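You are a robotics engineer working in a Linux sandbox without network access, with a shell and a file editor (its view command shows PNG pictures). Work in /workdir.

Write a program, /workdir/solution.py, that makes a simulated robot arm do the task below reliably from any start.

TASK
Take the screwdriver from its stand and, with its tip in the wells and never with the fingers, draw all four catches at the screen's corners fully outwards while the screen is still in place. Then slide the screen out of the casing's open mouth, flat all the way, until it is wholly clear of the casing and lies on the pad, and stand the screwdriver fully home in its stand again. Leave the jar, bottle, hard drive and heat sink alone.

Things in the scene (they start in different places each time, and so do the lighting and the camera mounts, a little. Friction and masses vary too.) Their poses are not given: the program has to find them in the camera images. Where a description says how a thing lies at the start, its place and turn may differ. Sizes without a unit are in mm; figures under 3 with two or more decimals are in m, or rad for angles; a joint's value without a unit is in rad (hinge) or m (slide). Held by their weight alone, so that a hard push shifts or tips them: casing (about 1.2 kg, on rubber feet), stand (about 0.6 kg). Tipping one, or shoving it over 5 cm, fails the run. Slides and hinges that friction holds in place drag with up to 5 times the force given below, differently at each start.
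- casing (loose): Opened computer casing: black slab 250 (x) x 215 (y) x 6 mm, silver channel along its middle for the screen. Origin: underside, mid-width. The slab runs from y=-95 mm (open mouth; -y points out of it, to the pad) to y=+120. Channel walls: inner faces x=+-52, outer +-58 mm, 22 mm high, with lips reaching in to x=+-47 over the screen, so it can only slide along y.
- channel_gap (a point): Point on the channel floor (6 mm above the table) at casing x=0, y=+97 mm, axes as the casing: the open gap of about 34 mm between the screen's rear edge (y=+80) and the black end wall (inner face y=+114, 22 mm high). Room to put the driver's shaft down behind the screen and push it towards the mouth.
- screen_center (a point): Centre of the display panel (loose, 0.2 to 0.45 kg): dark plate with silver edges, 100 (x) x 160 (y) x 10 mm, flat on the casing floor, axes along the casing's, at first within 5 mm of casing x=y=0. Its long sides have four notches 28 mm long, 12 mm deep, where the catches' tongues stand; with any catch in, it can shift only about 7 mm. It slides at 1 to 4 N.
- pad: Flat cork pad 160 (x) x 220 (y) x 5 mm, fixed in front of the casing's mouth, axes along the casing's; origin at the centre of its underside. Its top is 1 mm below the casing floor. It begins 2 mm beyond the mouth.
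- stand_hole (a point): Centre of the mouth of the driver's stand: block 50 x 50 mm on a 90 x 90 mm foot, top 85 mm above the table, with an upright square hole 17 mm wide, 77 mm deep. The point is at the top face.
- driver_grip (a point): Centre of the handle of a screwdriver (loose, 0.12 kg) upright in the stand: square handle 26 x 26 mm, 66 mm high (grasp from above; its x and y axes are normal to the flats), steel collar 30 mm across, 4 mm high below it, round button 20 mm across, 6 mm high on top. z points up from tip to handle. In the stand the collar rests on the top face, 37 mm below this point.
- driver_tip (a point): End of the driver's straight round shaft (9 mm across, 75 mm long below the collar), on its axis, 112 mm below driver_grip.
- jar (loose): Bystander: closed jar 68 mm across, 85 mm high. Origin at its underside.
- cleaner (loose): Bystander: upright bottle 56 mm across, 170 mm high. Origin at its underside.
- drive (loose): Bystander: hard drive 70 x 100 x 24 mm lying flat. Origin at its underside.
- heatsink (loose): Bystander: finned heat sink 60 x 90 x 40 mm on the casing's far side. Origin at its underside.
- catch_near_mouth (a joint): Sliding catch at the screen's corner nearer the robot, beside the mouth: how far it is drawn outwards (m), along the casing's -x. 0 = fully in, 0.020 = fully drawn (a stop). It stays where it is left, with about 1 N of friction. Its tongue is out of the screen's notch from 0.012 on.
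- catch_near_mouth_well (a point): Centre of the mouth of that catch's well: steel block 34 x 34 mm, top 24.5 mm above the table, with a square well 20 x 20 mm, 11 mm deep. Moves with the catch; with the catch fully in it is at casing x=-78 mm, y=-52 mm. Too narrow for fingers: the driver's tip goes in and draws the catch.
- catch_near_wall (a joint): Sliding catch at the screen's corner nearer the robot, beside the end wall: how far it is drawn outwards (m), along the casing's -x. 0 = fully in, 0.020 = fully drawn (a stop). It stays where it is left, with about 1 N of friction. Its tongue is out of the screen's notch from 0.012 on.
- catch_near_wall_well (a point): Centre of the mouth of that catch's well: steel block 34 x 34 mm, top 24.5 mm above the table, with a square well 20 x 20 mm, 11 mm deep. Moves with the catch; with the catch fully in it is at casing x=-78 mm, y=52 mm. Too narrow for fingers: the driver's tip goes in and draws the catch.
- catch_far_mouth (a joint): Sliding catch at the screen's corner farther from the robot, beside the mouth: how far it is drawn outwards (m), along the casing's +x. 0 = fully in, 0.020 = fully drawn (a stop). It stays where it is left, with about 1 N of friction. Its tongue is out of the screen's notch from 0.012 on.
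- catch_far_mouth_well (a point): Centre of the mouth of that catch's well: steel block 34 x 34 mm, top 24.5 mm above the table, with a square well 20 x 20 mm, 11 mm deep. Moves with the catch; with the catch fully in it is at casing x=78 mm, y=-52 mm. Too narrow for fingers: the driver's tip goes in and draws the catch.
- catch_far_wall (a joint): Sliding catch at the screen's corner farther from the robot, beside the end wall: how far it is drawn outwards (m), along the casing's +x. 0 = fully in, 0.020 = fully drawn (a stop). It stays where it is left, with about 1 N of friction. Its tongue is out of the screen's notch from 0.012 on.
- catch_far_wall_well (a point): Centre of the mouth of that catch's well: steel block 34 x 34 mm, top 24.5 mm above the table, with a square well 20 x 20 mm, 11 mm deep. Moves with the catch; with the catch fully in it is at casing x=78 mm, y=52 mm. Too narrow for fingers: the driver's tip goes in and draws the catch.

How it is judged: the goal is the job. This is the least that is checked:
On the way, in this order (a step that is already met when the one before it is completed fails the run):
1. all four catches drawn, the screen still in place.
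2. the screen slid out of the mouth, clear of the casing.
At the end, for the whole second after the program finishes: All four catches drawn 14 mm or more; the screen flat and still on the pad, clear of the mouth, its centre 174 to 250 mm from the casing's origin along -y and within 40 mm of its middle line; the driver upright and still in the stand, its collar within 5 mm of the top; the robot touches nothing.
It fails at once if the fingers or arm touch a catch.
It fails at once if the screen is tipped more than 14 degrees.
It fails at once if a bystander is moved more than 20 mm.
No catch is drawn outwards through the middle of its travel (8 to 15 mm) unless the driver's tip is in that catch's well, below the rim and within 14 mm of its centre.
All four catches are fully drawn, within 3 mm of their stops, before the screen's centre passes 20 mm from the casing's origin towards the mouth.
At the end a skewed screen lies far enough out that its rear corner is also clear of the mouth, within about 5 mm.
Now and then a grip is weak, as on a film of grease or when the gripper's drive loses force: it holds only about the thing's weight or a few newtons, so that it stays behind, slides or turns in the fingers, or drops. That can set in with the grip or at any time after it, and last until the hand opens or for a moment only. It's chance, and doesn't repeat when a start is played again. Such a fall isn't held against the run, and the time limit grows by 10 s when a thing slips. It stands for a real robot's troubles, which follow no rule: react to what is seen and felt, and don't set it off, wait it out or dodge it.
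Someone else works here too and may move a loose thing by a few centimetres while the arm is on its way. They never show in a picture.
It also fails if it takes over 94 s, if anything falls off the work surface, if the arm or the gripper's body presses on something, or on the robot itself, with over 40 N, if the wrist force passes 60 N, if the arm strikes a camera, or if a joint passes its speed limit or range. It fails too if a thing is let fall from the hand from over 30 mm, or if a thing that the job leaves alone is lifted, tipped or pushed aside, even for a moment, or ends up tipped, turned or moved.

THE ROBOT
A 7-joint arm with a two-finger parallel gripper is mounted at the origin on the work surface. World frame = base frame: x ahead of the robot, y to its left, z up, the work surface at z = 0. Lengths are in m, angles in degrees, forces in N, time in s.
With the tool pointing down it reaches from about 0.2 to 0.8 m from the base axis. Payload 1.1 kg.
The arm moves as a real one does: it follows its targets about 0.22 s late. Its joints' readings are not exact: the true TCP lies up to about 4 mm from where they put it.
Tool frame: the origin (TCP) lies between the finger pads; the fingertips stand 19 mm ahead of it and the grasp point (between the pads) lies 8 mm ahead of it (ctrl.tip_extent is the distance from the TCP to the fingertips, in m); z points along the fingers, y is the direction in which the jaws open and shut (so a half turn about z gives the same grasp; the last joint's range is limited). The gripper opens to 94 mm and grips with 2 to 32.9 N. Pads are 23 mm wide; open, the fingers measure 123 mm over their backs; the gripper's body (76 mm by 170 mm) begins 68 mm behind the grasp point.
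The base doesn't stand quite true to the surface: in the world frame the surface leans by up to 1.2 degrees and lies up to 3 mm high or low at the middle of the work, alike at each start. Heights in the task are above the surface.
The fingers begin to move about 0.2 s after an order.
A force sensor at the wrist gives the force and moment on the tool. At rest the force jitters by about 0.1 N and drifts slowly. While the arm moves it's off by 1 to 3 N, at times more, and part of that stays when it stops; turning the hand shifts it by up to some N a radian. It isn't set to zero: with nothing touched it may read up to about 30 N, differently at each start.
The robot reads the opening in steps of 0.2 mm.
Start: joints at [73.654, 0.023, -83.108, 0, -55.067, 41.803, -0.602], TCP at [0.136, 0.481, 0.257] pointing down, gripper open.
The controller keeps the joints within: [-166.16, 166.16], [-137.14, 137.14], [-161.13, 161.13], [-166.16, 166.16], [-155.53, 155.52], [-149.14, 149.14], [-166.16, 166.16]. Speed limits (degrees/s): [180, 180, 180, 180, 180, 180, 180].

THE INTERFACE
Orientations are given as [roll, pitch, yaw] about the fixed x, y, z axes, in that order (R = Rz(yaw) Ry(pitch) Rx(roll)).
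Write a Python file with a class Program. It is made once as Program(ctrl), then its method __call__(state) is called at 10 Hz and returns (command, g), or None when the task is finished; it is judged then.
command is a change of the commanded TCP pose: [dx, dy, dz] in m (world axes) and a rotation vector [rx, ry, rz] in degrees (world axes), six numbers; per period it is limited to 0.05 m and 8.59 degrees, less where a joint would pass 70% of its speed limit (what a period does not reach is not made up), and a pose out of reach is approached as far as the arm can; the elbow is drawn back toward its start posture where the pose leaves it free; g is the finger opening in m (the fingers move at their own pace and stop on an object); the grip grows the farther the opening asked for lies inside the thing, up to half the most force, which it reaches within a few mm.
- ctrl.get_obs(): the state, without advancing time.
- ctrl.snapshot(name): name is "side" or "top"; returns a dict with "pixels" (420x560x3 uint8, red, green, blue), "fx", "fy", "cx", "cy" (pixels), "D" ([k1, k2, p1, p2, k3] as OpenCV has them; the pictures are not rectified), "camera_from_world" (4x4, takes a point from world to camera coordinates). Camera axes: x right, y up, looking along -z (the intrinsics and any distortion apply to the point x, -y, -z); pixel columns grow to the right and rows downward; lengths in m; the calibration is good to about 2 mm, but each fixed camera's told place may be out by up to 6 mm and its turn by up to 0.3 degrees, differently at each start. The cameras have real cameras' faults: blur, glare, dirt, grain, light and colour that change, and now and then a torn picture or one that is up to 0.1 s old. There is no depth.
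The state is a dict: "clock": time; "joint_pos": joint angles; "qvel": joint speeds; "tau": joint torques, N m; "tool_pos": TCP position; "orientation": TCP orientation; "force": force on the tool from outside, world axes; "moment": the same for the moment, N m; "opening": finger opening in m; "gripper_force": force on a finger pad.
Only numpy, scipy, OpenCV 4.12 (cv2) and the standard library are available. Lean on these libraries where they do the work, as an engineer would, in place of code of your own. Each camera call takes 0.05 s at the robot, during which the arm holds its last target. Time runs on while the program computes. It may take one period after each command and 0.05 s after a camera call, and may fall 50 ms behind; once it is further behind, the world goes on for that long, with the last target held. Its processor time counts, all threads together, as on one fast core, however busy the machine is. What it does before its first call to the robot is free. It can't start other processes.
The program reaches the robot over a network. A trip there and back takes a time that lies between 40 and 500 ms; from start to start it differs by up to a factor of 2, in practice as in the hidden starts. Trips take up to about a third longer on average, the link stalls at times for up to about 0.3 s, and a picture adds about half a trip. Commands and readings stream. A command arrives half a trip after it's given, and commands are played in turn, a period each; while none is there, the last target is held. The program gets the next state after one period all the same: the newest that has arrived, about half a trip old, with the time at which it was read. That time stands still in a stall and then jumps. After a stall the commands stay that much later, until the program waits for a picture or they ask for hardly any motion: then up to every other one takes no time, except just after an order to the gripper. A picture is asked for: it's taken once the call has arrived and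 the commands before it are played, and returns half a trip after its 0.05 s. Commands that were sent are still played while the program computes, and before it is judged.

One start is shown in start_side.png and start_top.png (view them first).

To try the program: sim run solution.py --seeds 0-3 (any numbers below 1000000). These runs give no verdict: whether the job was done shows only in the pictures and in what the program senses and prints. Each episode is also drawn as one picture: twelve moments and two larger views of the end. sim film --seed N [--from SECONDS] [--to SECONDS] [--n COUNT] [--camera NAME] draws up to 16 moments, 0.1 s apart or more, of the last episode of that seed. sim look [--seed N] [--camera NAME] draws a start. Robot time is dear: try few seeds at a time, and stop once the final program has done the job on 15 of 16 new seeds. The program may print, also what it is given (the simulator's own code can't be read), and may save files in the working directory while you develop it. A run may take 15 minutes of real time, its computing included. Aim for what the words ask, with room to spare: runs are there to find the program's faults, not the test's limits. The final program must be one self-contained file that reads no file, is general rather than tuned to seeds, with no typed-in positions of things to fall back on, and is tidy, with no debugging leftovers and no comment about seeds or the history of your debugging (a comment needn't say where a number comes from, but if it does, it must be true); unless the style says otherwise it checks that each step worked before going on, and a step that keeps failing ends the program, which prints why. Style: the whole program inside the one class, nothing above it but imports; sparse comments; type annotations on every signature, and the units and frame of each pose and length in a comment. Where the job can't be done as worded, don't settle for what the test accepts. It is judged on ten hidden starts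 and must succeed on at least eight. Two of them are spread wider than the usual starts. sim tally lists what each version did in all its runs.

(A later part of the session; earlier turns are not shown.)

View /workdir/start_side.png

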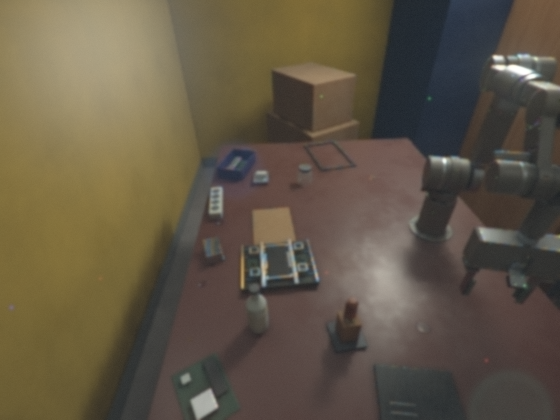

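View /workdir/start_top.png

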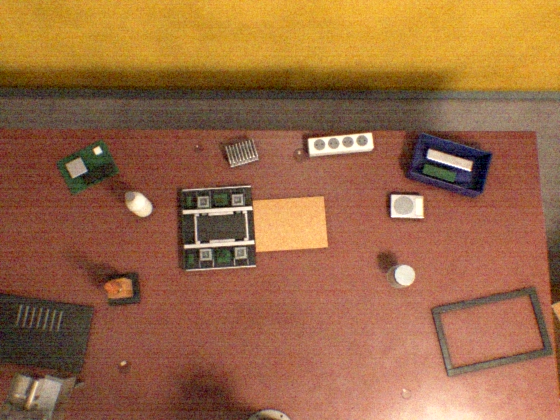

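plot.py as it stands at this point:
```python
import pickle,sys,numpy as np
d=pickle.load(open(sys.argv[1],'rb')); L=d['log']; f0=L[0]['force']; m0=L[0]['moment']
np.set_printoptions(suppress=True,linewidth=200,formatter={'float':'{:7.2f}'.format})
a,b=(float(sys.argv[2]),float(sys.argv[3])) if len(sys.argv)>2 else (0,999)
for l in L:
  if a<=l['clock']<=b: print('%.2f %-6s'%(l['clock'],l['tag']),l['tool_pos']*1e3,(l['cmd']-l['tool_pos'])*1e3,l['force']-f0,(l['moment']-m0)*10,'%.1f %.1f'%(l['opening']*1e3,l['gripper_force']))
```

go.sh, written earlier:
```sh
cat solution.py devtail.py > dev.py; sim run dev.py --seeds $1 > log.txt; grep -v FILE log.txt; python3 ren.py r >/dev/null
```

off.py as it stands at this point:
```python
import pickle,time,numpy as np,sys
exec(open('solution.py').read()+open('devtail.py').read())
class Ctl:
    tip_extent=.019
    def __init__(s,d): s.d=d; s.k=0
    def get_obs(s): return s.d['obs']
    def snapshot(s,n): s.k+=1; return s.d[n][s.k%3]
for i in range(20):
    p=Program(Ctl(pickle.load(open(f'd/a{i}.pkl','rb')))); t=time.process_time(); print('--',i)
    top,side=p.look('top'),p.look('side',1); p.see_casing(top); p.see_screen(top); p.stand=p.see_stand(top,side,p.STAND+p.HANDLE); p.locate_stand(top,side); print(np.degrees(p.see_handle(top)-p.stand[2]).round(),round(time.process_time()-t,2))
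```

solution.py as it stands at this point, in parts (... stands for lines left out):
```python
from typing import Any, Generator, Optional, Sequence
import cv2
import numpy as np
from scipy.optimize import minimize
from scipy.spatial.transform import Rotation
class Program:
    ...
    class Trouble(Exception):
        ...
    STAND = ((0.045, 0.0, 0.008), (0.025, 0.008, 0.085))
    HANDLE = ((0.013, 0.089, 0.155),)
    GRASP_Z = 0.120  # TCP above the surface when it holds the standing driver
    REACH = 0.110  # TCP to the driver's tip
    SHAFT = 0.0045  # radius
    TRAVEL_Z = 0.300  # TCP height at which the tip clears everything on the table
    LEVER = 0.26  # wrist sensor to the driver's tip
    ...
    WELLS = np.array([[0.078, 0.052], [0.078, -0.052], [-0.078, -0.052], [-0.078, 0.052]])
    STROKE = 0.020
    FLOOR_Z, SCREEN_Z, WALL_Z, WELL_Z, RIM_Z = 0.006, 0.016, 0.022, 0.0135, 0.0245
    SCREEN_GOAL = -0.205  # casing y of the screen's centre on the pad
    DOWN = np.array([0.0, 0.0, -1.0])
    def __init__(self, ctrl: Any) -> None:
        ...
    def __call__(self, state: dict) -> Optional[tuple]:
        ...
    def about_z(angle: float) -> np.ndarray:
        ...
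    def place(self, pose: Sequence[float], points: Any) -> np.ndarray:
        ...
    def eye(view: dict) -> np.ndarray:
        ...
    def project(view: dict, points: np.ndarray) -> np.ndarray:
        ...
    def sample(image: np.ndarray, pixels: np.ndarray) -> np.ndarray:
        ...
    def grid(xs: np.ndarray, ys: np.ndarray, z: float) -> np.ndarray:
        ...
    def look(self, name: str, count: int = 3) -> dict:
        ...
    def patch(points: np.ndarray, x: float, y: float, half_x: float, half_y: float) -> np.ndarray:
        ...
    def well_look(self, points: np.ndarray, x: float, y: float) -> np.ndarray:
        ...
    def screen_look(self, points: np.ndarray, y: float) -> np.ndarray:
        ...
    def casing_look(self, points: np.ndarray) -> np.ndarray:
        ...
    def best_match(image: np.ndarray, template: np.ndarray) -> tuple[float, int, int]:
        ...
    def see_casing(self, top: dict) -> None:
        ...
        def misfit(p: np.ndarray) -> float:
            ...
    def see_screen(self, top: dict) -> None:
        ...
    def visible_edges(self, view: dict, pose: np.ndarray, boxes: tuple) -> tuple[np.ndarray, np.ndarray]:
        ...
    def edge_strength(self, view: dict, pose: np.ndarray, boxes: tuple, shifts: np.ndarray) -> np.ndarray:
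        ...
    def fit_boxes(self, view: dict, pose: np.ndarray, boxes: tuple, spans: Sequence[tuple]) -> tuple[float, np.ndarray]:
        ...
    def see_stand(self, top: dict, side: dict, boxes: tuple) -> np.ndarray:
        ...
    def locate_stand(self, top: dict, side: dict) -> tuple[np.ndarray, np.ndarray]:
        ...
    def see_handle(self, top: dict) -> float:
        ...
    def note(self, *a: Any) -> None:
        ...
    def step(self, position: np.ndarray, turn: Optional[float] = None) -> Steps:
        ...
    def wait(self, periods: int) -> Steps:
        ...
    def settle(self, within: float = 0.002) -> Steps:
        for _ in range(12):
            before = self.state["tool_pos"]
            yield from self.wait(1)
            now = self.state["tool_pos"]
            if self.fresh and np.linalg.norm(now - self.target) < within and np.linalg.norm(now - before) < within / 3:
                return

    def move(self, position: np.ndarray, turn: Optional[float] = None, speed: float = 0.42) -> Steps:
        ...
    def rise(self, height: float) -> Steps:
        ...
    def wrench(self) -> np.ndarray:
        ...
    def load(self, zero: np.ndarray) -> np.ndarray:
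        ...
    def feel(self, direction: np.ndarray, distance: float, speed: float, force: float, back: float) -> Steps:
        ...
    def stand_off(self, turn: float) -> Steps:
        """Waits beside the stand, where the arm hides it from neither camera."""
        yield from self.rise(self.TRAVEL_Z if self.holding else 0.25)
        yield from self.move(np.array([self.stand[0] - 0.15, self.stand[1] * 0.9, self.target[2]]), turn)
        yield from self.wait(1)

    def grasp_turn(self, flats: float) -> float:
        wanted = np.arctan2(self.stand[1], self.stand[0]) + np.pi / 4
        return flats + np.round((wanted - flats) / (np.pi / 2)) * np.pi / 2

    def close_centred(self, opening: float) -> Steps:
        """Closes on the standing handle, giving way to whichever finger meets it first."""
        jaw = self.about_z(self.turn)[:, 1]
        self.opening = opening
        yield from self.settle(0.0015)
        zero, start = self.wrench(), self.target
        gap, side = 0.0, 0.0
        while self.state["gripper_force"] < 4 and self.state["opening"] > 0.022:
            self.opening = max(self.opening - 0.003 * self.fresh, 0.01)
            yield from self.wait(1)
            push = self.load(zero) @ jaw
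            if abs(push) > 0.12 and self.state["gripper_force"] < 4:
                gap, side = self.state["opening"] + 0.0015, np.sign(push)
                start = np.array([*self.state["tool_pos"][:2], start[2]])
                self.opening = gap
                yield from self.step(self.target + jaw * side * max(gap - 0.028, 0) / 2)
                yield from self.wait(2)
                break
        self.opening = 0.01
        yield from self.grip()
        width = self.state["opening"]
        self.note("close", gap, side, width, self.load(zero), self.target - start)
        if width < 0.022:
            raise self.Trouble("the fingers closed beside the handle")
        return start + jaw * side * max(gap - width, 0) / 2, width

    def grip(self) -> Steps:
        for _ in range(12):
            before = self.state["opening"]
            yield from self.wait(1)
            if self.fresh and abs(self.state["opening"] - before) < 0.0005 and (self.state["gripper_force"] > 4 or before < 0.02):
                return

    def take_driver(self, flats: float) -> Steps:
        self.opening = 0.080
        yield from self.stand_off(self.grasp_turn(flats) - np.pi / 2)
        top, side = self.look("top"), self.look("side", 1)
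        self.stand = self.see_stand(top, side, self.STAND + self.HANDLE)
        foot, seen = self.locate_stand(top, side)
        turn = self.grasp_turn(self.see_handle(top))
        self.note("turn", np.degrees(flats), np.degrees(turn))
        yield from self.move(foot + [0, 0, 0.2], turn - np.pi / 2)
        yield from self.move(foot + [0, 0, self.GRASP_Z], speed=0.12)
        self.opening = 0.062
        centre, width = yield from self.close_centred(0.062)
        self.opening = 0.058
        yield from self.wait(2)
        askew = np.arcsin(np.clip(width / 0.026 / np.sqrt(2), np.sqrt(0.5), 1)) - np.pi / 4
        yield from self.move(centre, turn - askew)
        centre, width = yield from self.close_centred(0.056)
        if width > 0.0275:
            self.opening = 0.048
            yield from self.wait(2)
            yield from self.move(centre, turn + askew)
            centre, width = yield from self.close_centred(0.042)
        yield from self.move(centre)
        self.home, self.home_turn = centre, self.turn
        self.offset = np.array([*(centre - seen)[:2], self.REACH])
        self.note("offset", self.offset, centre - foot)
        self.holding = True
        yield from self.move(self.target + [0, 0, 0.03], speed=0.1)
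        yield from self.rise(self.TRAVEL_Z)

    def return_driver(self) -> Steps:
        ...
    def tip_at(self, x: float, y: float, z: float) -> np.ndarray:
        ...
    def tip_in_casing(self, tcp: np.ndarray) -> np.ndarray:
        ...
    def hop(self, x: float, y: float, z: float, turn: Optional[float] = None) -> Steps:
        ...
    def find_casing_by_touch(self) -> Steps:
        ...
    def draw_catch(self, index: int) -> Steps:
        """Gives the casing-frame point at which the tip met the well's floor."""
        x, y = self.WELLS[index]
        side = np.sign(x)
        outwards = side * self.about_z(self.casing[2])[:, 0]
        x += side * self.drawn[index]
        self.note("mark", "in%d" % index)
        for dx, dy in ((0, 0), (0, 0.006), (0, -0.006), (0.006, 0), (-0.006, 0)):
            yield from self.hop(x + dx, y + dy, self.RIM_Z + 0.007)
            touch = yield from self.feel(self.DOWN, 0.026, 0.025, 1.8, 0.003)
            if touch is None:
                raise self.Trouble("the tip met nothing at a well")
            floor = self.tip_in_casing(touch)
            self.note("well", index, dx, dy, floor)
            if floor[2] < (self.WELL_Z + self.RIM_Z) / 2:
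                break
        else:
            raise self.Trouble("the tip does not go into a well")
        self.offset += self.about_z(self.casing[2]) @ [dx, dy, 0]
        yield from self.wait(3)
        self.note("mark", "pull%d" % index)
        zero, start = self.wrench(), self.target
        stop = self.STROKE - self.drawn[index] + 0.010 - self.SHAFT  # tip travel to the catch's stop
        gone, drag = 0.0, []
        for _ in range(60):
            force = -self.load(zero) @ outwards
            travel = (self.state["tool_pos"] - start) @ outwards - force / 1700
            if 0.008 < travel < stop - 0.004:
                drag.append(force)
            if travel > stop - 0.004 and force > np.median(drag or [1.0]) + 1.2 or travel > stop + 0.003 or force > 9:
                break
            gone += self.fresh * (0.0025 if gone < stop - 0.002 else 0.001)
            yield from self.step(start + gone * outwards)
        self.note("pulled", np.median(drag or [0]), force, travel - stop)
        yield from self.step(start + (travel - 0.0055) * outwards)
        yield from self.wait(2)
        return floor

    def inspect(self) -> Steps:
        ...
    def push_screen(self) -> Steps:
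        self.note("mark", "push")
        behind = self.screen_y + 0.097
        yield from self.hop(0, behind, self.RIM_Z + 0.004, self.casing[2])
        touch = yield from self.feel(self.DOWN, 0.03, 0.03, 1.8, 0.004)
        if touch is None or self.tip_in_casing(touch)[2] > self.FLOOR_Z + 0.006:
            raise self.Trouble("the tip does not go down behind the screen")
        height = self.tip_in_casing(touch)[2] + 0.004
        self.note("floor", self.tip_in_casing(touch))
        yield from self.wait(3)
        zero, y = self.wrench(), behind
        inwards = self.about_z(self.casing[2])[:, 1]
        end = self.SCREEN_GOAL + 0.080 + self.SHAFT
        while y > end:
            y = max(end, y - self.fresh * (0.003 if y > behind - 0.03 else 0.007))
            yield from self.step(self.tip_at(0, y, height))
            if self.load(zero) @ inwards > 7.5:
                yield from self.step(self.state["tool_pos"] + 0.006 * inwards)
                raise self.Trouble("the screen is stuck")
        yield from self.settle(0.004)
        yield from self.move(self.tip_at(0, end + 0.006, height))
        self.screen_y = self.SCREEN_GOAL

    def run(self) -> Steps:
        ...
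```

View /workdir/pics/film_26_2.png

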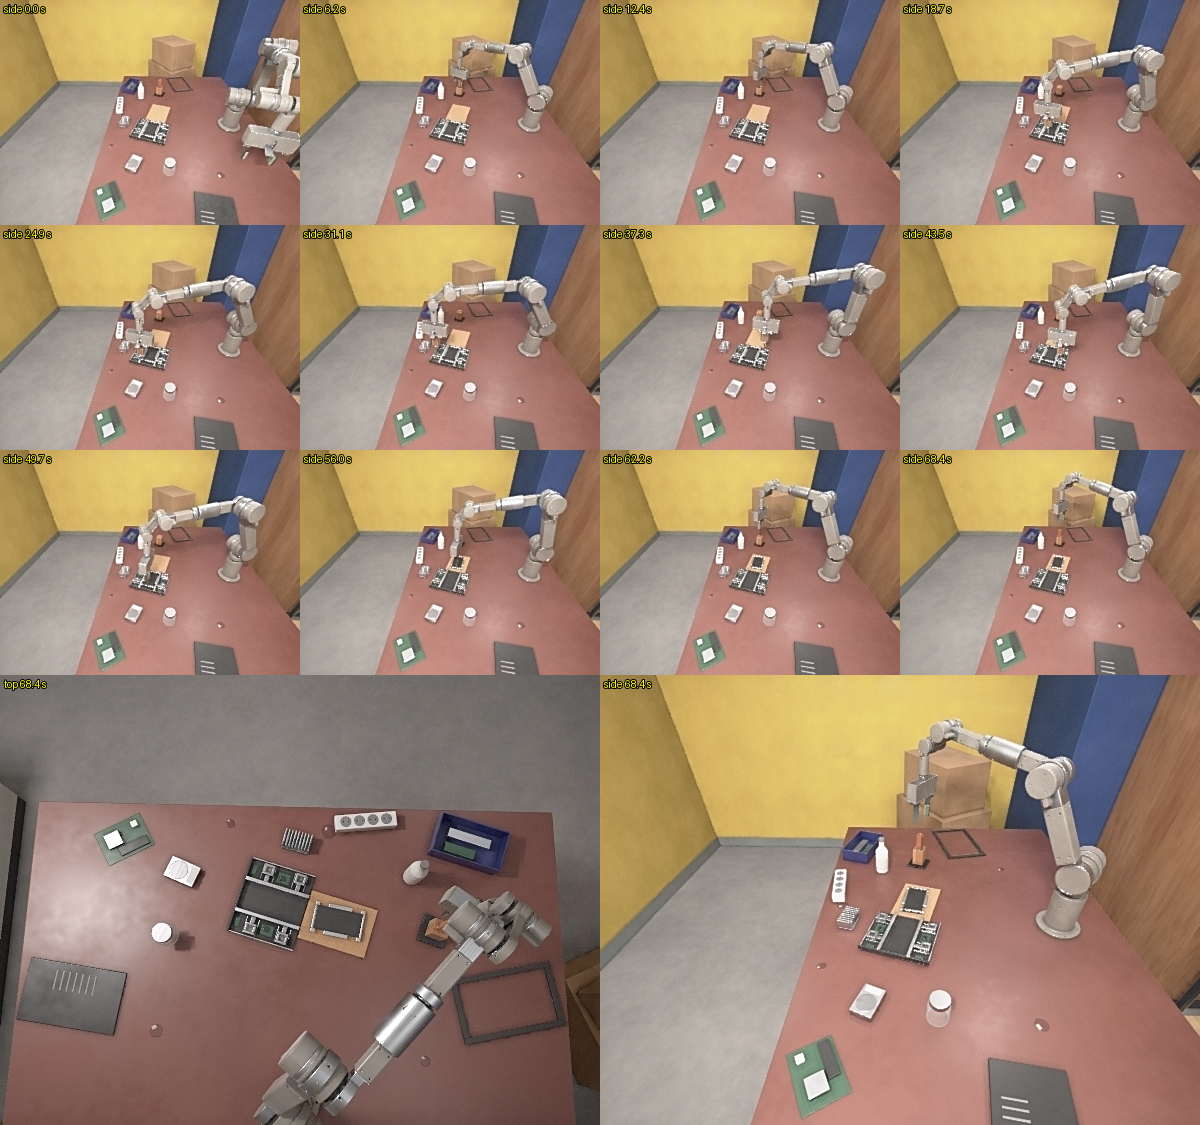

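```bash
cd /workdir; python3 - <<'E'
s=open('solution.py').read()
a=s.index("    def close_centred"); b=s.index("    def grip(self)")
s=s[:a]+'''    def close_centred(self, opening: float) -> Steps:
        """Closes on the standing handle, giving way to whichever finger meets it first.

        Gives the TCP that is centred on the handle along the jaws, and the width gripped.
        """
        jaw = self.about_z(self.turn)[:, 1]
        self.opening = opening
        yield from self.settle(0.0015)
        zero = self.wrench()
        yield from self.wait(1)
        zero = (zero + self.wrench()) / 2
        centre, push, gap = self.target, 0.0, opening
        for _ in range(60):
            if self.state["gripper_force"] > 4 or self.state["opening"] < 0.0275:
                break
            self.opening = max(self.opening - 0.003 * self.fresh, 0.01)
            before, gap_before = push, gap
            yield from self.wait(1)
            if self.fresh:
                push, gap = self.load(zero) @ jaw, self.state["opening"]
            if self.fresh and gap > 0.031 and (abs(push) > 0.5 or push * before > 0 and min(abs(push), abs(before)) > 0.1):
                met = gap_before if abs(before) > 0.1 else gap
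                self.opening = 0.033 if met < 0.04 else 0.036
                centre = centre + jaw * np.sign(push) * (met - 0.026) / 2
                self.note("met", met, push, before)
                yield from self.step(centre)
                yield from self.wait(2)
                yield from self.settle(0.003)
                push, gap = 0.0, self.state["opening"]
        self.opening = 0.01
        yield from self.grip()
        width = self.state["opening"]
        self.note("close", width, self.load(zero))
        if width < 0.022:
            raise self.Trouble("the fingers closed beside the handle")
        return centre, width

'''+s[b:]
s=s.replace('''            before = self.state["tool_pos"]
            yield from self.wait(1)
            now = self.state["tool_pos"]
            if self.fresh and np.linalg.norm(now - self.target) < within and np.linalg.norm(now - before) < within / 3:
''','''            before = self.state["tool_pos"]
            yield from self.wait(1)
            now = self.state["tool_pos"]
            still = np.linalg.norm(now - before) < within / 3 and abs(self.state["qvel"][-1]) < 1.5
            if self.fresh and still and np.linalg.norm(now - self.target) < within:
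''')
s=s.replace("        self.opening = 0.062\n","").replace("        yield from self.move(centre)\n        self.home,","        self.home,")
s=s.replace('''            touch = yield from self.feel(self.DOWN, 0.026, 0.025, 1.8, 0.003)''','''            zero = self.wrench()
            touch = yield from self.feel(self.DOWN, 0.026, 0.025, 1.8, 0.008)''')
s=s.replace('''        yield from self.wait(3)
        self.note("mark", "pull%d" % index)
        zero, start = self.wrench(), self.target
''','''        yield from self.wait(1)
        self.note("mark", "pull%d" % index)
        start = self.target + 0.0055 * self.DOWN
''')
s=s.replace('''        yield from self.wait(3)
        zero, y = self.wrench(), behind''','''        yield from self.wait(2)
        y = behind''').replace('''        touch = yield from self.feel(self.DOWN, 0.03, 0.03, 1.8, 0.004)''','''        zero = self.wrench()
        touch = yield from self.feel(self.DOWN, 0.03, 0.025, 1.8, 0.007)''')
open('solution.py','w').write(s)
s=open('devtail.py').read()
s=s.replace("        try: r=","""        if s.holding and len(s.log)>1:
            a=s.log[-2]
            if abs(a['gripper_force']-st['gripper_force'])>2 or abs(a['opening']-st['opening'])>.0007: s.note('GRIP',s.tag,st['gripper_force'],st['opening'])
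        try: r=""")
open('devtail.py','w').write(s)
E
bash go.sh 4-11 | grep -vE "well . 0 0|plane|floor|drawn,| turn |stereo"
```

```text
seed 4: ran (64.67 s, 0.09 s of it while the program computed)
  peaks (forces smoothed over 0.04 s; joint_speed as a share of its limit): {'wrist_N': 18.77, 'joint_speed': 0.46}
  printed:
    0.0 casing [ 0.5272  0.0644 -0.3012] 0.9238 [2.  4.5 2.5 1. ]
    0.0 stand [1.3405] [ 0.4818  0.3728 -0.    ]
    1.7 stand [1.3222] [ 0.4818  0.3738 -0.02  ]
    6.2 close 0.0259 [-0.0053  0.1277  0.7225]
    10.1 close 0.0259 [0.1101 0.0068 0.0863]
    10.1 offset [ 0.0024 -0.0007  0.11  ] [0.   0.   0.12]
    11.2 casing [ 0.5271  0.0643 -0.3001] 0.9403 [2.  4.5 2.5 1. ]
    15.2 z [ 0.0024 -0.0007  0.1116]
    18.9 wall 1 0.0008
    21.1 wall 0 0.0015
    26.6 pulled 4.3256 5.5959 -0.0017
    31.2 pulled 2.9671 4.79 -0.0004
    36.0 pulled 1.7801 3.9476 -0.0029
    41.4 pulled 3.7744 5.6103 -0.003
    43.5 casing [ 0.5269  0.0645 -0.3006] 0.8842 [19.5 19.5 19.5 19. ]
    43.5 screen 0.9062 [0.    0.    0.016]
    53.5 casing [ 0.5272  0.0651 -0.3006] 0.8761 [19.5 19.5 19.5 19.5]
    53.5 screen 0.8436 [ 0.006 -0.204  0.016]
    56.3 stand [1.4152] [ 0.4812  0.3745 -0.0333]
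    56.3 moved [-0.0007  0.0007 -0.0133]
    60.0 hole 0.0 0.0 None
    62.1 seat [0.0002 0.0004 0.0009]
seed 5: ran (67.88 s, 0.07 s of it while the program computed)
  peaks (forces smoothed over 0.04 s; joint_speed as a share of its limit): {'wrist_N': 15.07, 'joint_speed': 0.49}
  printed:
    0.0 casing [ 0.5536  0.2266 -0.1577] 0.9153 [3.5 2.  1.5 1. ]
    0.0 stand [1.4361] [ 0.4702 -0.3882 -0.2533]
    3.3 stand [1.4223] [ 0.47   -0.3887 -0.2467]
    7.9 close 0.0267 [ 0.251  -0.2744  1.129 ]
    11.6 close 0.0259 [0.0299 0.1431 0.8518]
    11.6 offset [ 0.0011 -0.0002  0.11  ] [0.   0.   0.12]
    12.8 casing [ 0.5536  0.2266 -0.1572] 0.9224 [3.5 1.5 1.5 1. ]
    17.8 z [ 0.0011 -0.0002  0.1106]
    21.4 wall 1 -0.0006
    23.5 wall 0 -0.0005
    29.1 pulled 4.2162 4.8168 0.0033
    34.3 pulled 3.5045 3.8726 0.0032
    39.3 pulled 3.1023 5.363 -0.0031
    44.0 pulled 2.7525 4.5166 -0.0015
    46.2 casing [ 0.5517  0.2277 -0.1627] 0.8968 [19.5 20.  19.5 20. ]
    46.2 screen 0.956 [0.    0.    0.016]
    56.4 casing [ 0.5522  0.2294 -0.1618] 0.8928 [19.5 19.5 19.5 20. ]
    56.4 screen 0.9444 [ 0.    -0.206  0.016]
    59.4 stand [1.5009] [ 0.4695 -0.3877 -0.2433]
    59.4 moved [-0.0005  0.001   0.0033]
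    63.2 hole 0.0 0.0 None
    65.3 seat [0.0002 0.0004 0.0008]
seed 6: ran (66.25 s, 0.09 s of it while the program computed)
  peaks (forces smoothed over 0.04 s; joint_speed as a share of its limit): {'wrist_N': 22.11, 'joint_speed': 0.49}
  printed:
    0.0 casing [ 0.5     0.1594 -0.0874] 0.9127 [4.5 2.5 4.5 2.5]
    0.0 stand [1.3395] [ 0.5362 -0.3148  0.3433]
    2.9 stand [1.3433] [ 0.5367 -0.3153  0.32  ]
    7.5 close 0.0346 [ 0.2183 -0.1318  0.4318]
    10.8 close 0.0273 [-0.0936 -0.1674  0.1453]
    10.8 offset [-0.0015  0.0002  0.11  ] [0.   0.   0.12]
    12.0 casing [ 0.4999  0.1594 -0.0867] 0.9385 [4.5 2.5 4.5 2.5]
    17.0 z [-0.0015  0.0002  0.107 ]
    21.0 wall 1 0.0029
    23.6 wall 0 0.0045
    29.0 pulled 1.0068 2.4282 -0.0005
    33.7 pulled 2.8742 4.4756 -0.0013
    38.7 pulled 1.2298 2.4706 -0.0008
    43.6 pulled 2.6277 4.6119 -0.0019
    45.8 casing [ 0.4991  0.1594 -0.0851] 0.8666 [20.  20.  20.5 20.5]
    45.8 screen 0.8984 [0.002 0.    0.016]
    55.5 casing [ 0.4991  0.1593 -0.085 ] 0.8583 [20.  20.  20.5 20.5]
    55.5 screen 0.8884 [ 0.006 -0.204  0.016]
    58.0 stand [1.421] [ 0.5372 -0.3155  0.33  ]
    58.0 moved [ 0.0005 -0.0002  0.01  ]
    61.6 hole 0.0 0.0 None
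    63.7 seat [0.0002 0.0006 0.    ]
seed 7: ran (64.34 s, 0.09 s of it while the program computed)
  peaks (forces smoothed over 0.04 s; joint_speed as a share of its limit): {'wrist_N': 16.07, 'joint_speed': 0.44}
  printed:
    0.0 casing [ 0.6258  0.0329 -0.1909] 0.9147 [2.5 1.5 0.5 2.5]
    0.0 stand [1.4198] [ 0.4902  0.4847 -0.2333]
    2.2 stand [1.3883] [ 0.49    0.4845 -0.2433]
    6.7 close 0.0261 [0.0726 0.096  0.1938]
    10.4 close 0.0259 [-0.1436  0.0588  0.5437]
    10.4 offset [ 0.001  -0.0003  0.11  ] [0.   0.   0.12]
    11.4 casing [ 0.6257  0.0329 -0.1917] 0.9225 [2.5 1.5 0.5 2.5]
    16.6 z [ 0.001  -0.0003  0.1029]
    20.2 wall 1 -0.003
    22.3 wall 0 -0.001
    27.1 pulled 1.4183 2.7614 -0.001
    31.9 pulled 1.7318 3.5241 -0.0016
    36.9 pulled 3.3727 4.7348 -0.0018
    41.7 pulled 2.3097 4.0389 -0.0011
    43.9 casing [ 0.6253  0.0331 -0.1918] 0.8953 [20.5 20.  19.  19. ]
    43.9 screen 0.9292 [0.    0.002 0.016]
    53.8 casing [ 0.6252  0.0315 -0.1903] 0.8921 [20.  20.  19.5 19. ]
    53.8 screen 0.9227 [ 0.004 -0.206  0.016]
    56.0 stand [1.4756] [ 0.4902  0.4857 -0.19  ]
    56.0 moved [0.0002 0.0012 0.0533]
    59.7 hole 0.0 0.0 None
    61.8 seat [0.0002 0.0004 0.0005]
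seed 8: ran (66.43 s, 0.07 s of it while the program computed)
  peaks (forces smoothed over 0.04 s; joint_speed as a share of its limit): {'wrist_N': 23.44, 'joint_speed': 0.49}
  printed:
    0.0 casing [0.5384 0.0813 0.196 ] 0.9458 [2.5 2.  1.5 0.5]
    0.0 stand [1.3459] [ 0.4585 -0.3578 -0.2433]
    3.2 stand [1.3284] [ 0.459  -0.3583 -0.2333]
    7.8 close 0.0259 [0.1511 0.0425 0.2007]
    11.4 close 0.0259 [ 0.1196  0.2458 -0.1239]
    11.4 offset [ 0.0003 -0.0001  0.11  ] [0.   0.   0.12]
    12.7 casing [0.5384 0.0812 0.1964] 0.9492 [2.5 2.  1.5 0.5]
    17.4 z [ 0.0003 -0.0001  0.1088]
    21.2 wall 1 0.0022
    23.3 wall 0 -0.001
    28.1 pulled 3.4307 5.7193 -0.0017
    33.5 pulled 3.7814 5.1989 -0.0013
    38.4 pulled 3.864 5.7212 -0.003
    43.5 pulled 2.1657 3.5996 -0.0018
    45.7 casing [0.5384 0.0812 0.1967] 0.9275 [20. 20. 20. 20.]
    45.7 screen 0.9539 [0.002 0.    0.016]
    55.5 casing [0.5384 0.0814 0.1967] 0.9132 [20. 20. 20. 20.]
    55.5 screen 0.8386 [ 0.008 -0.204  0.016]
    58.0 stand [1.4646] [ 0.4595 -0.3578 -0.2533]
    58.0 moved [ 0.0005  0.0005 -0.02  ]
    61.7 hole 0.0 0.0 None
    63.9 seat [0.0004 0.0002 0.0001]
seed 9: ran (59.37 s, 0.32 s of it while the program computed)
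  peaks (forces smoothed over 0.04 s; joint_speed as a share of its limit): {'wrist_N': 10.44, 'joint_speed': 0.49}
  printed:
    0.0 casing [0.6118 0.1029 0.1873] 0.8928 [1. 1. 3. 1.]
    0.0 stand [1.3469] [ 0.5222 -0.4932 -0.42  ]
    3.3 stand [1.2965 1.1996 1.1574 1.0934 1.147  1.1605 1.1056 1.0517] [ 0.5227 -0.4943 -0.42  ]
    7.4 met 0.039 -0.103 -0.1155
    9.0 met 0.033 0.669 0.0
    9.5 close 0.033 [-0.4392 -1.0557  8.1793]
    12.2 close 0.0561 [ 0.0286 -0.0109 -0.0305]
    14.8 met 0.04 0.1841 0.2961
    15.4 met 0.033 -2.8937 0.0
    15.9 met 0.033 -2.2352 0.0
    16.8 met 0.033 -2.0959 0.0
    17.3 met 0.033 -2.0507 0.0
    17.8 met 0.033 -1.9831 0.0
    18.3 met 0.033 -1.9835 0.0
    18.8 met 0.033 -1.9894 0.0
    19.3 met 0.033 -1.9721 0.0
    19.8 met 0.033 -2.0169 0.0
    20.3 met 0.033 -2.0068 0.0
    20.9 met 0.033 -2.0682 0.0
    21.5 met 0.033 -2.0545 0.0
    22.0 met 0.033 -2.0636 0.0
    22.5 met 0.033 -2.0716 0.0
    23.0 met 0.033 -2.0775 0.0
    23.5 met 0.033 -2.0696 0.0
    24.0 met 0.033 -2.0807 0.0
    24.5 met 0.033 -2.085 0.0
    25.1 met 0.033 -2.0756 0.0
    25.6 met 0.033 -2.0769 0.0
    26.1 met 0.033 -2.0659 0.0
    26.7 met 0.033 -2.0662 0.0
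    27.2 met 0.033 -2.0936 0.0
    27.7 met 0.033 -2.0828 0.0
    28.3 met 0.033 -2.0619 0.0
    28.8 met 0.033 -2.0819 0.0
    29.3 met 0.033 -2.0784 0.0
    29.9 met 0.033 -2.0791 0.0
    30.4 met 0.033 -2.073 0.0
    30.9 met 0.033 -2.0703 0.0
    31.5 met 0.033 -2.0604 0.0
    32.0 met 0.033 -2.0588 0.0
    32.5 met 0.033 -2.0832 0.0
    33.0 met 0.033 -2.0871 0.0
    33.5 met 0.033 -2.0631 0.0
    34.0 met 0.033 -2.0813 0.0
    34.6 met 0.033 -2.0743 0.0
    35.1 met 0.033 -2.0591 0.0
    35.7 met 0.033 -2.0602 0.0
    36.3 met 0.033 -2.0925 0.0
    36.9 met 0.033 -2.0784 0.0
    37.5 met 0.033 -2.0839 0.0
    38.1 met 0.033 -2.066 0.0
    38.7 met 0.033 -2.0403 0.0
    39.3 met 0.033 -2.0877 0.0
    39.9 met 0.033 -2.0953 0.0
    41.5 met 0.033 -2.0595 0.0
    43.1 met 0.033 -2.0705 0.0
    44.7 met 0.033 -2.0597 0.0
    46.3 met 0.033 -2.0556 0.0
    47.9 met 0.033 -2.0331 0.0
    49.5 met 0.033 -2.041 0.0
    51.1 met 0.033 -2.0327 0.0
    52.7 met 0.033 -2.0348 0.0
    54.3 met 0.033 -2.0109 0.0
    55.9 met 0.033 -2.0076 0.0
    58.0 close 0.01 [-0.2507 -2.2845 -6.9655]
    Stopped: the fingers closed beside the handle
seed 10: ran (64.07 s, 0.09 s of it while the program computed)
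  peaks (forces smoothed over 0.04 s; joint_speed as a share of its limit): {'wrist_N': 16.78, 'joint_speed': 0.46}
  printed:
    0.0 casing [ 0.5706  0.0851 -0.2499] 0.9019 [1.  1.  2.5 1.5]
    0.0 stand [1.4252] [ 0.4333  0.3357 -0.1433]
    2.2 stand [1.4308] [ 0.4333  0.3357 -0.1433]
    6.6 close 0.0259 [0.0731 0.1702 0.4859]
    10.4 close 0.0259 [-0.0435 -0.4175  0.4585]
    10.4 offset [-0.0007  0.0002  0.11  ] [0.   0.   0.12]
    11.6 casing [ 0.5708  0.085  -0.2511] 0.904 [0.5 1.  3.  2. ]
    15.7 z [-0.0007  0.0002  0.1067]
    19.3 wall 1 -0.0012
    21.6 wall 0 0.0016
    27.0 pulled 1.576 3.8926 -0.001
    31.9 pulled 2.5266 3.9504 -0.0007
    36.8 pulled 1.0409 2.5507 -0.002
    41.6 pulled 1.859 3.3543 -0.0022
    43.8 casing [ 0.5708  0.0853 -0.2509] 0.8757 [19.5 19.5 19.5 20. ]
    43.8 screen 0.8965 [ 0.    -0.002  0.016]
    53.7 casing [ 0.5715  0.0878 -0.2514] 0.9057 [19.  19.5 19.5 20. ]
    53.7 screen 0.8625 [ 0.006 -0.206  0.016]
    55.9 stand [1.5904] [ 0.4332  0.336  -0.1433]
    55.9 moved [-0.0002  0.0003  0.    ]
    59.4 hole 0.0 0.0 None
    61.5 seat [0.0001 0.0004 0.0003]
seed 11: ran (64.53 s, 0.08 s of it while the program computed)
  peaks (forces smoothed over 0.04 s; joint_speed as a share of its limit): {'wrist_N': 17.49, 'joint_speed': 0.45}
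  printed:
    0.0 casing [ 0.5507  0.0497 -0.3305] 0.8092 [3.5 1.  3.5 1.5]
    0.0 stand [1.4051] [ 0.4818  0.5073 -0.01  ]
    1.6 stand [1.3586] [ 0.4818  0.5068 -0.01  ]
    6.2 close 0.0261 [-0.3321 -0.1379  1.0924]
    9.9 close 0.0259 [0.0296 0.042  0.68  ]
    9.9 offset [ 0.0068 -0.002   0.11  ] [0.   0.   0.12]
    11.0 casing [ 0.5509  0.0498 -0.3307] 0.841 [3.5 1.  4.  2. ]
    15.4 z [ 0.0068 -0.002   0.1101]
    18.9 wall 1 -0.0016
    21.1 wall 0 0.0005
    26.5 pulled 1.1794 3.5992 -0.0011
    31.3 pulled 2.1424 4.4639 -0.0015
    36.1 pulled 1.3947 2.7587 -0.0016
    40.7 pulled 3.1988 4.5422 -0.0028
    42.9 casing [ 0.5507  0.0498 -0.3288] 0.8297 [20.  20.  19.5 19.5]
    42.9 screen 0.9103 [0.    0.002 0.016]
    53.0 casing [ 0.55    0.0474 -0.3299] 0.7509 [20.  20.  19.5 19.5]
    53.0 screen 0.7568 [ 0.002 -0.204  0.016]
    56.1 stand [1.5102] [ 0.4818  0.5078 -0.01  ]
    56.1 moved [ 0.     0.001 -0.   ]
    59.9 hole 0.0 0.0 None
    62.0 seat [0.0001 0.0005 0.0007]
8 run
```

```bash
cd /workdir; python3 plot.py d/r9.pkl 4.8 16.2| sed 's/  */ /g'; sim film --seed 9 --from 3 --to 18 --n 12 --camera side; sim film --seed 9 --from 3 --to 18 --n 6 --camera top; sim tally
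```

```text
4.83 start [ 482.57 -491.55 199.88] [ 40.56 -8.24 -18.57] [ -3.50 -0.34 0.26] [ 0.87 -1.78 -0.85] 80.0 0.0
4.92 start [ 500.63 -497.69 189.34] [ 22.50 -2.11 -13.53] [ -4.39 0.69 -0.02] [ 0.88 -1.81 -0.93] 80.0 0.0
5.03 start [ 511.17 -501.14 182.79] [ 11.96 1.35 -18.48] [ -3.55 -0.36 -0.51] [ 0.85 -1.60 -0.92] 80.0 0.0
5.12 start [ 516.64 -501.72 177.56] [ 6.50 1.93 -24.75] [ -4.41 0.08 0.35] [ 0.86 -1.64 -0.89] 80.0 0.0
5.22 start [ 520.85 -502.12 173.04] [ 2.28 2.33 -31.73] [ -4.03 0.31 0.26] [ 1.04 -1.44 -0.84] 80.0 0.0
5.33 start [ 523.63 -502.39 164.78] [ -0.50 2.60 -34.96] [ -3.89 -0.30 0.03] [ 0.94 -1.46 -0.90] 80.0 0.0
5.42 start [ 523.66 -501.03 151.63] [ -0.53 1.23 -33.31] [ -3.69 0.29 -0.17] [ 1.04 -1.33 -0.95] 80.0 0.0
5.53 start [ 523.48 -500.14 138.38] [ -0.35 0.35 -31.56] [ -5.01 0.38 1.35] [ 1.10 -1.34 -0.91] 80.0 0.0
5.62 start [ 523.45 -499.79 126.11] [ -0.32 -0.00 -24.79] [ -4.45 0.23 0.41] [ 1.03 -1.28 -0.91] 80.0 0.0
5.72 start [ 523.26 -499.47 115.03] [ -0.12 -0.32 -13.72] [ -4.05 -1.07 -0.07] [ 1.04 -1.31 -0.94] 80.0 0.0
5.83 start [ 523.01 -499.19 107.41] [ 0.12 -0.61 -6.10] [ -4.34 0.09 -0.41] [ 1.12 -1.29 -0.88] 80.0 0.0
5.92 start [ 523.12 -499.27 104.21] [ 0.01 -0.52 -2.89] [ -4.70 0.38 -0.06] [ 1.08 -1.36 -0.93] 74.4 0.0
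6.03 start [ 523.36 -499.50 103.35] [ -0.23 -0.29 -2.04] [ -4.34 0.56 -0.06] [ 1.09 -1.35 -0.95] 63.7 0.0
6.12 start [ 523.45 -499.58 103.01] [ -0.31 -0.21 -1.70] [ -4.55 0.28 0.09] [ 1.00 -1.36 -0.96] 62.3 0.0
6.22 start [ 523.45 -499.58 102.73] [ -0.32 -0.21 -1.42] [ -4.63 0.48 0.11] [ 1.03 -1.36 -0.94] 62.1 0.0
6.33 start [ 523.44 -499.58 102.50] [ -0.31 -0.22 -1.19] [ -4.66 0.35 -0.01] [ 1.08 -1.43 -0.91] 61.9 0.0
6.42 start [ 523.46 -499.59 102.37] [ -0.32 -0.20 -1.06] [ -4.59 0.41 0.01] [ 1.05 -1.32 -0.95] 61.9 0.0
6.53 start [ 523.48 -499.61 102.29] [ -0.34 -0.18 -0.98] [ -4.55 0.34 -0.05] [ 0.99 -1.39 -0.89] 61.9 0.0
6.62 start [ 523.50 -499.64 102.24] [ -0.37 -0.16 -0.93] [ -4.72 0.42 -0.02] [ 1.05 -1.42 -0.93] 59.9 0.0
6.72 start [ 523.52 -499.65 102.20] [ -0.38 -0.15 -0.88] [ -4.66 0.32 -0.12] [ 1.02 -1.37 -0.90] 57.1 0.0
6.83 start [ 523.54 -499.67 102.17] [ -0.40 -0.12 -0.86] [ -4.56 0.38 0.12] [ 1.13 -1.38 -0.93] 54.1 0.0
6.92 start [ 523.55 -499.69 102.14] [ -0.42 -0.10 -0.82] [ -4.51 0.25 0.01] [ 1.04 -1.34 -0.89] 51.1 0.0
7.03 start [ 523.57 -499.70 102.11] [ -0.44 -0.09 -0.80] [ -4.54 0.31 -0.27] [ 1.02 -1.34 -0.94] 48.0 0.0
7.12 start [ 523.59 -499.72 102.09] [ -0.46 -0.07 -0.78] [ -4.59 0.23 -0.08] [ 1.09 -1.33 -0.96] 45.0 0.0
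7.22 start [ 523.60 -499.72 102.07] [ -0.47 -0.07 -0.76] [ -4.49 0.36 -0.08] [ 1.16 -1.21 -0.94] 42.0 0.1
7.33 start [ 523.59 -499.73 102.06] [ -0.46 -0.07 -0.75] [ -4.73 0.22 0.15] [ 0.94 -1.10 -0.95] 39.0 0.1
7.42 start [ 523.45 -499.60 102.02] [ -0.32 -0.20 -0.71] [ -4.86 0.20 0.05] [ 0.80 -1.14 -0.96] 36.2 0.1
7.53 start [ 523.22 -499.37 101.93] [ -6.57 -0.94 -0.62] [ -4.81 0.21 -0.01] [ 0.94 -0.90 -0.91] 33.2 0.1
7.62 start [ 522.96 -499.28 101.47] [ -6.31 -1.03 -0.15] [ -6.59 -0.32 5.45] [ -0.62 2.63 -0.87] 30.1 2.8
7.72 start [ 521.74 -498.69 99.37] [ -5.08 -1.62 1.95] [ -7.99 -2.31 13.12] [ -1.96 2.12 -1.09] 31.8 6.8
7.83 start [ 521.50 -498.42 99.47] [ -4.85 -1.89 1.84] [ -5.31 -1.53 6.53] [ -1.93 -1.33 -1.32] 32.8 3.3
7.92 start [ 521.43 -498.33 99.48] [ -4.77 -1.98 1.84] [ -4.75 -1.66 6.18] [ -2.11 -2.49 -1.38] 33.0 3.2
8.03 start [ 521.41 -498.29 99.47] [ -4.75 -2.02 1.85] [ -4.63 -1.61 6.25] [ -2.15 -3.00 -1.44] 33.0 3.1
8.12 start [ 521.40 -498.29 99.47] [ -4.74 -2.02 1.85] [ -4.41 -1.79 6.12] [ -2.12 -3.12 -1.43] 33.0 3.1
8.22 start [ 521.40 -498.28 99.46] [ -4.74 -2.03 1.85] [ -4.38 -1.77 6.17] [ -2.16 -3.18 -1.39] 33.0 3.1
8.32 start [ 521.40 -498.28 99.47] [ -4.74 -2.03 1.84] [ -4.56 -1.82 6.21] [ -2.17 -3.28 -1.42] 33.0 3.2
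8.43 start [ 521.40 -498.28 99.47] [ -4.74 -2.03 1.85] [ -4.49 -1.75 6.33] [ -2.15 -3.32 -1.40] 33.0 3.2
8.53 start [ 521.39 -498.28 99.46] [ -4.74 -2.03 1.85] [ -4.45 -1.85 6.39] [ -2.19 -3.31 -1.40] 33.0 3.2
8.62 start [ 521.40 -498.27 99.46] [ -4.74 -2.04 1.86] [ -4.28 -1.87 6.48] [ -2.14 -3.37 -1.41] 33.0 3.2
8.72 start [ 521.40 -498.27 99.46] [ -4.74 -2.04 1.86] [ -4.35 -1.66 6.46] [ -2.19 -3.37 -1.39] 33.0 3.3
8.82 start [ 521.39 -498.28 99.46] [ -4.74 -2.03 1.86] [ -4.30 -1.68 6.45] [ -2.24 -3.41 -1.43] 33.0 3.3
8.93 start [ 521.39 -498.28 99.46] [ -4.74 -2.03 1.86] [ -4.30 -1.81 6.56] [ -2.26 -3.46 -1.38] 33.0 3.3
9.03 start [ 521.39 -498.28 99.45] [ -4.74 -2.03 1.86] [ -4.35 -1.76 6.55] [ -2.23 -3.40 -1.40] 33.0 3.4
9.12 start [ 521.39 -498.27 99.45] [ -1.27 -1.76 1.86] [ -4.19 -1.81 6.76] [ -2.25 -3.53 -1.46] 33.0 3.4
9.22 start [ 521.44 -498.17 99.46] [ -1.31 -1.87 1.86] [ -2.89 0.63 7.54] [ 2.77 -6.06 -0.88] 31.0 3.7
9.32 start [ 521.04 -498.03 99.44] [ -0.92 -2.00 1.88] [ -6.96 -1.08 7.97] [ -0.76 0.87 -1.03] 32.2 4.2
9.43 start [ 520.93 -497.91 99.44] [ -0.81 -2.13 1.88] [ -6.58 -1.52 8.23] [ -1.28 0.27 -1.08] 33.0 4.2
9.53 start [ 520.91 -497.88 99.44] [ -0.78 -2.15 1.87] [ -6.24 -1.68 8.23] [ -1.69 -0.25 -1.22] 33.0 4.2
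9.62 start [ 520.89 -497.87 99.45] [ -0.77 -2.16 1.87] [ -6.18 -1.64 8.17] [ -1.88 -0.42 -1.18] 33.0 4.1
9.72 start [ 520.83 -497.65 99.46] [ -0.70 -2.38 1.85] [ -5.94 1.61 8.68] [ 4.01 -1.89 -1.31] 28.7 18.1
9.82 start [ 520.40 -497.53 99.46] [ -0.27 -2.50 1.85] [ -7.91 -0.19 9.74] [ 1.06 1.97 -0.80] 34.2 4.8
9.93 start [ 520.49 -497.58 99.50] [ -0.37 -2.45 1.82] [ -5.96 -0.03 10.16] [ 1.63 -2.06 -1.03] 51.7 5.0
10.03 start [ 520.57 -497.70 99.57] [ -0.45 -2.33 1.75] [ -5.37 -1.48 6.60] [ -1.37 -2.30 -1.67] 57.3 3.6
10.12 start [ 520.68 -497.72 99.61] [ -0.55 -2.31 1.71] [ -4.36 -1.52 7.18] [ -1.17 -5.14 -1.90] 57.9 3.5
10.22 start [ 520.71 -497.74 99.64] [ -0.59 -2.29 1.67] [ -3.53 -1.32 7.20] [ -0.68 -5.94 -2.07] 58.1 3.8
10.32 start [ 520.74 -497.74 99.67] [ -0.62 -2.29 1.64] [ -2.12 -2.29 7.89] [ 0.17 -6.49 -2.13] 58.1 4.2
10.43 start [ 520.77 -497.75 99.71] [ -0.64 -2.29 1.61] [ -2.09 -2.65 8.92] [ 1.10 -6.98 -2.23] 58.1 4.6
10.53 start [ 520.79 -497.73 99.73] [ -0.67 -2.30 1.58] [ -2.09 -2.69 9.61] [ 2.22 -7.18 -2.27] 58.1 5.0
10.62 start [ 520.83 -497.76 99.81] [ -0.70 -2.28 1.51] [ -1.76 -2.15 7.11] [ 2.78 -6.03 -2.24] 58.1 4.1
10.72 start [ 520.83 -497.74 99.82] [ -0.71 -2.30 1.50] [ -0.95 -2.46 8.08] [ 3.76 -5.95 -2.32] 58.1 4.4
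10.82 start [ 520.83 -497.72 99.82] [ -0.70 -2.31 1.49] [ -1.00 -1.47 8.67] [ 4.58 -5.51 -2.24] 58.1 4.5
10.93 start [ 520.82 -497.70 99.82] [ -0.70 -2.33 1.49] [ -0.29 -1.87 9.05] [ 5.18 -5.23 -2.27] 58.1 4.5
11.03 start [ 520.81 -497.69 99.82] [ -0.69 -2.35 1.50] [ -1.14 -1.28 8.90] [ 5.54 -4.74 -2.21] 58.1 4.6
11.12 start [ 520.74 -497.61 99.79] [ -0.62 -2.42 1.52] [ -1.77 -0.30 9.77] [ 8.09 -3.30 -1.91] 56.7 4.8
11.22 start [ 520.80 -497.62 99.80] [ -0.67 -2.41 1.52] [ -0.74 -0.53 8.91] [ 7.26 -4.34 -2.24] 56.1 4.6
11.32 start [ 520.82 -497.65 99.80] [ -0.69 -2.38 1.51] [ -0.45 -0.89 8.99] [ 6.80 -5.18 -2.33] 56.1 4.5
11.43 start [ 520.82 -497.66 99.80] [ -0.69 -2.38 1.51] [ -0.56 -1.11 8.96] [ 6.47 -4.87 -2.31] 56.1 4.5
11.53 start [ 520.81 -497.65 99.80] [ -0.68 -2.38 1.51] [ -0.89 -1.26 9.20] [ 6.20 -4.36 -2.24] 56.1 4.5
11.62 start [ 520.81 -497.66 99.80] [ -0.68 -2.38 1.51] [ -0.67 -1.07 8.97] [ 6.29 -4.77 -2.26] 56.1 4.5
11.72 start [ 520.82 -497.66 99.81] [ -0.69 -2.38 1.51] [ -0.67 -1.03 8.95] [ 6.30 -4.92 -2.30] 56.1 4.5
11.82 start [ 520.82 -497.65 99.80] [ -0.69 -2.38 1.51] [ -0.68 -1.08 8.83] [ 6.31 -4.92 -2.30] 56.1 4.5
11.93 start [ 520.81 -497.66 99.80] [ -0.69 -2.38 1.51] [ -0.62 -1.14 8.85] [ 6.28 -4.94 -2.33] 56.1 4.5
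12.03 start [ 520.82 -497.65 99.81] [ -0.70 -2.38 1.51] [ -0.54 -1.08 8.98] [ 6.33 -4.88 -2.35] 56.1 4.5
12.12 start [ 520.82 -497.66 99.80] [ -0.69 -2.38 1.51] [ -0.57 -1.07 8.89] [ 6.32 -4.94 -2.27] 56.1 4.5
12.22 start [ 520.82 -497.66 99.80] [ -0.69 -2.38 1.51] [ -0.53 -1.14 8.90] [ 6.30 -4.99 -2.36] 56.1 4.5
12.32 start [ 520.82 -497.66 99.81] [ -0.69 -2.38 1.51] [ -0.54 -1.14 8.90] [ 6.28 -4.96 -2.28] 56.1 4.5
12.43 start [ 520.53 -497.39 99.72] [ -0.41 -2.64 1.59] [ -2.39 0.90 10.09] [ 9.69 -1.71 -1.75] 50.5 5.0
12.53 start [ 520.47 -497.52 99.71] [ -0.35 -2.51 1.60] [ -3.85 -3.32 8.71] [ 1.06 1.55 -0.84] 46.4 4.5
12.62 start [ 520.55 -497.63 99.74] [ -0.42 -2.40 1.58] [ -1.77 -3.53 7.95] [ 0.19 -2.28 -1.60] 47.8 4.2
12.72 start [ 520.61 -497.49 99.73] [ -0.48 -2.54 1.59] [ -0.71 -1.85 8.11] [ 4.94 -4.72 -2.19] 48.0 4.3
12.82 start [ 520.58 -497.45 99.71] [ -0.46 -2.58 1.60] [ -0.37 -0.99 8.09] [ 5.61 -3.81 -2.15] 48.0 4.3
12.93 start [ 520.57 -497.44 99.69] [ -0.44 -2.60 1.62] [ -0.20 -1.12 8.48] [ 5.93 -3.47 -2.10] 48.0 4.2
13.03 start [ 520.55 -497.41 99.68] [ -0.42 -2.62 1.63] [ -0.14 -0.26 8.08] [ 6.14 -2.67 -2.03] 48.0 4.1
13.12 start [ 520.52 -497.39 99.65] [ -0.39 -2.64 1.67] [ -0.80 -1.07 8.36] [ 6.05 -1.86 -1.82] 48.0 3.9
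13.22 start [ 520.50 -497.38 99.63] [ -0.37 -2.65 1.68] [ -0.32 -1.29 7.31] [ 5.85 -1.38 -1.81] 48.0 3.6
13.32 start [ 520.49 -497.37 99.62] [ -0.36 -2.66 1.70] [ -0.25 -0.63 7.33] [ 5.74 -1.03 -1.73] 48.0 3.5
13.43 start [ 520.05 -497.03 99.53] [ 0.08 -3.00 1.78] [ -2.03 0.18 7.57] [ 6.43 1.78 -1.31] 44.2 3.7
13.53 start [ 520.03 -496.95 99.52] [ 0.10 -3.08 1.80] [ -1.09 0.64 7.31] [ 6.96 1.08 -1.52] 42.2 3.7
13.62 start [ 520.05 -496.96 99.52] [ 0.07 -3.07 1.79] [ -0.82 0.36 7.11] [ 6.70 0.42 -1.53] 42.0 3.6
13.72 start [ 520.06 -496.97 99.52] [ 0.06 -3.06 1.79] [ -0.68 0.24 6.92] [ 6.41 0.04 -1.60] 42.0 3.6
13.82 start [ 520.07 -496.97 99.52] [ 0.06 -3.07 1.80] [ -0.62 0.22 6.80] [ 6.42 -0.15 -1.61] 42.0 3.6
13.93 start [ 520.08 -496.97 99.52] [ 0.05 -3.07 1.79] [ -0.39 0.22 6.87] [ 6.60 -0.41 -1.73] 42.0 3.5
14.03 start [ 520.08 -496.97 99.52] [ 0.05 -3.07 1.79] [ -0.41 0.31 7.00] [ 6.74 -0.39 -1.73] 42.0 3.5
14.12 start [ 520.08 -496.96 99.52] [ 0.04 -3.07 1.79] [ -0.33 0.31 6.83] [ 6.74 -0.42 -1.71] 42.0 3.5
14.22 start [ 520.08 -496.97 99.52] [ 0.05 -3.07 1.79] [ -0.25 0.41 6.93] [ 6.72 -0.45 -1.66] 42.0 3.5
14.32 start [ 520.08 -496.97 99.52] [ 0.05 -3.07 1.79] [ -0.29 0.31 6.84] [ 6.81 -0.51 -1.74] 42.0 3.5
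14.43 start [ 520.08 -496.96 99.53] [ 0.04 -3.07 1.79] [ -0.39 0.36 6.85] [ 6.76 -0.51 -1.70] 42.0 3.5
14.53 start [ 520.08 -496.96 99.52] [ 0.05 -3.07 1.79] [ -0.34 0.29 6.92] [ 6.75 -0.53 -1.73] 42.0 3.5
14.62 start [ 520.08 -496.96 99.51] [ 0.05 -3.07 1.80] [ -0.35 0.40 6.88] [ 6.75 -0.57 -1.75] 42.0 3.5
14.72 start [ 519.87 -496.88 99.49] [ 0.25 -3.16 1.83] [ -2.08 0.01 7.19] [ 6.24 2.70 -1.25] 40.0 3.7
14.82 start [ 519.82 -496.82 99.47] [ 0.31 -3.21 1.84] [ -2.08 -0.04 7.18] [ 6.07 2.37 -1.25] 37.2 3.6
14.93 start [ 519.80 -496.81 99.47] [ -2.43 3.20 1.85] [ -1.80 -0.09 7.02] [ 5.60 2.16 -1.20] 34.2 3.5
15.03 start [ 519.62 -496.60 99.42] [ -2.26 3.00 1.89] [ -1.26 0.38 7.77] [ 6.36 1.70 -1.32] 31.2 3.9
15.12 start [ 519.74 -496.89 99.60] [ -2.38 3.29 1.71] [ -0.66 -4.33 6.03] [ -2.73 0.13 -0.58] 32.2 3.0
15.22 start [ 519.12 -496.22 99.64] [ -1.76 2.62 1.67] [ -0.56 -3.44 6.29] [ -1.11 -0.79 -0.80] 33.0 3.2
15.32 start [ 518.61 -495.72 99.64] [ -1.25 2.12 1.68] [ -0.31 -3.44 6.28] [ -0.91 -1.00 -0.84] 33.0 3.3
15.43 start [ 518.45 -495.57 99.65] [ -1.08 1.97 1.67] [ -0.21 -3.45 6.50] [ -1.23 -0.92 -0.81] 33.0 3.3
15.53 start [ 518.38 -495.51 99.64] [ 0.36 -1.29 1.67] [ -0.10 -3.48 6.48] [ -1.13 -1.02 -0.80] 33.0 3.3
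15.62 start [ 517.92 -494.87 99.53] [ 0.82 -1.93 1.78] [ -0.50 0.85 9.82] [ 7.56 0.11 -1.50] 31.0 4.8
15.72 start [ 517.77 -494.95 99.54] [ 0.97 -1.85 1.77] [ -1.31 -3.65 8.69] [ -1.17 1.52 -0.36] 32.2 4.4
15.82 start [ 517.76 -494.93 99.63] [ 0.98 -1.87 1.69] [ -0.80 -3.38 4.34] [ -1.55 -0.27 -0.62] 33.0 2.1
15.93 start [ 517.29 -494.42 99.64] [ 1.45 -2.38 1.67] [ -1.10 -1.90 0.62] [ 0.39 -0.34 -0.81] 33.0 0.3
16.02 start [ 517.31 -494.44 99.64] [ 2.80 -5.57 1.68] [ -1.36 -1.71 -0.02] [ 0.76 -0.01 -0.79] 33.0 0.0
16.12 start [ 518.35 -494.43 100.03] [ 1.76 -5.57 1.28] [ -1.39 -1.31 -0.28] [ 0.75 0.01 -0.80] 31.0 0.0
picture: /workdir/pics/part_0_9.png
picture: /workdir/pics/part_1_9.png
version 1, probe.py: 2 runs, on seeds 0-1; peak wrist force 0 N, highest fall 0 mm, largest shift of a thing to be left alone 0 mm
version 2, probe.py: 18 runs, on seeds 2-19; peak wrist force 0 N, highest fall 0 mm, largest shift of a thing to be left alone 0 mm
version 3, x1.py: 2 runs, on seeds 0-1; peak wrist force 28 N, highest fall 0 mm, largest shift of a thing to be left alone 0 mm
version 4, dev.py: 4 runs, on seeds 0-3; peak wrist force 26 N, highest fall 0 mm, largest shift of a thing to be left alone 0 mm
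version 5, dev.py: 8 runs, on seeds 4-11; peak wrist force 23 N, highest fall 0 mm, largest shift of a thing to be left alone 0 mm
The program as it stands hasn't run.
```

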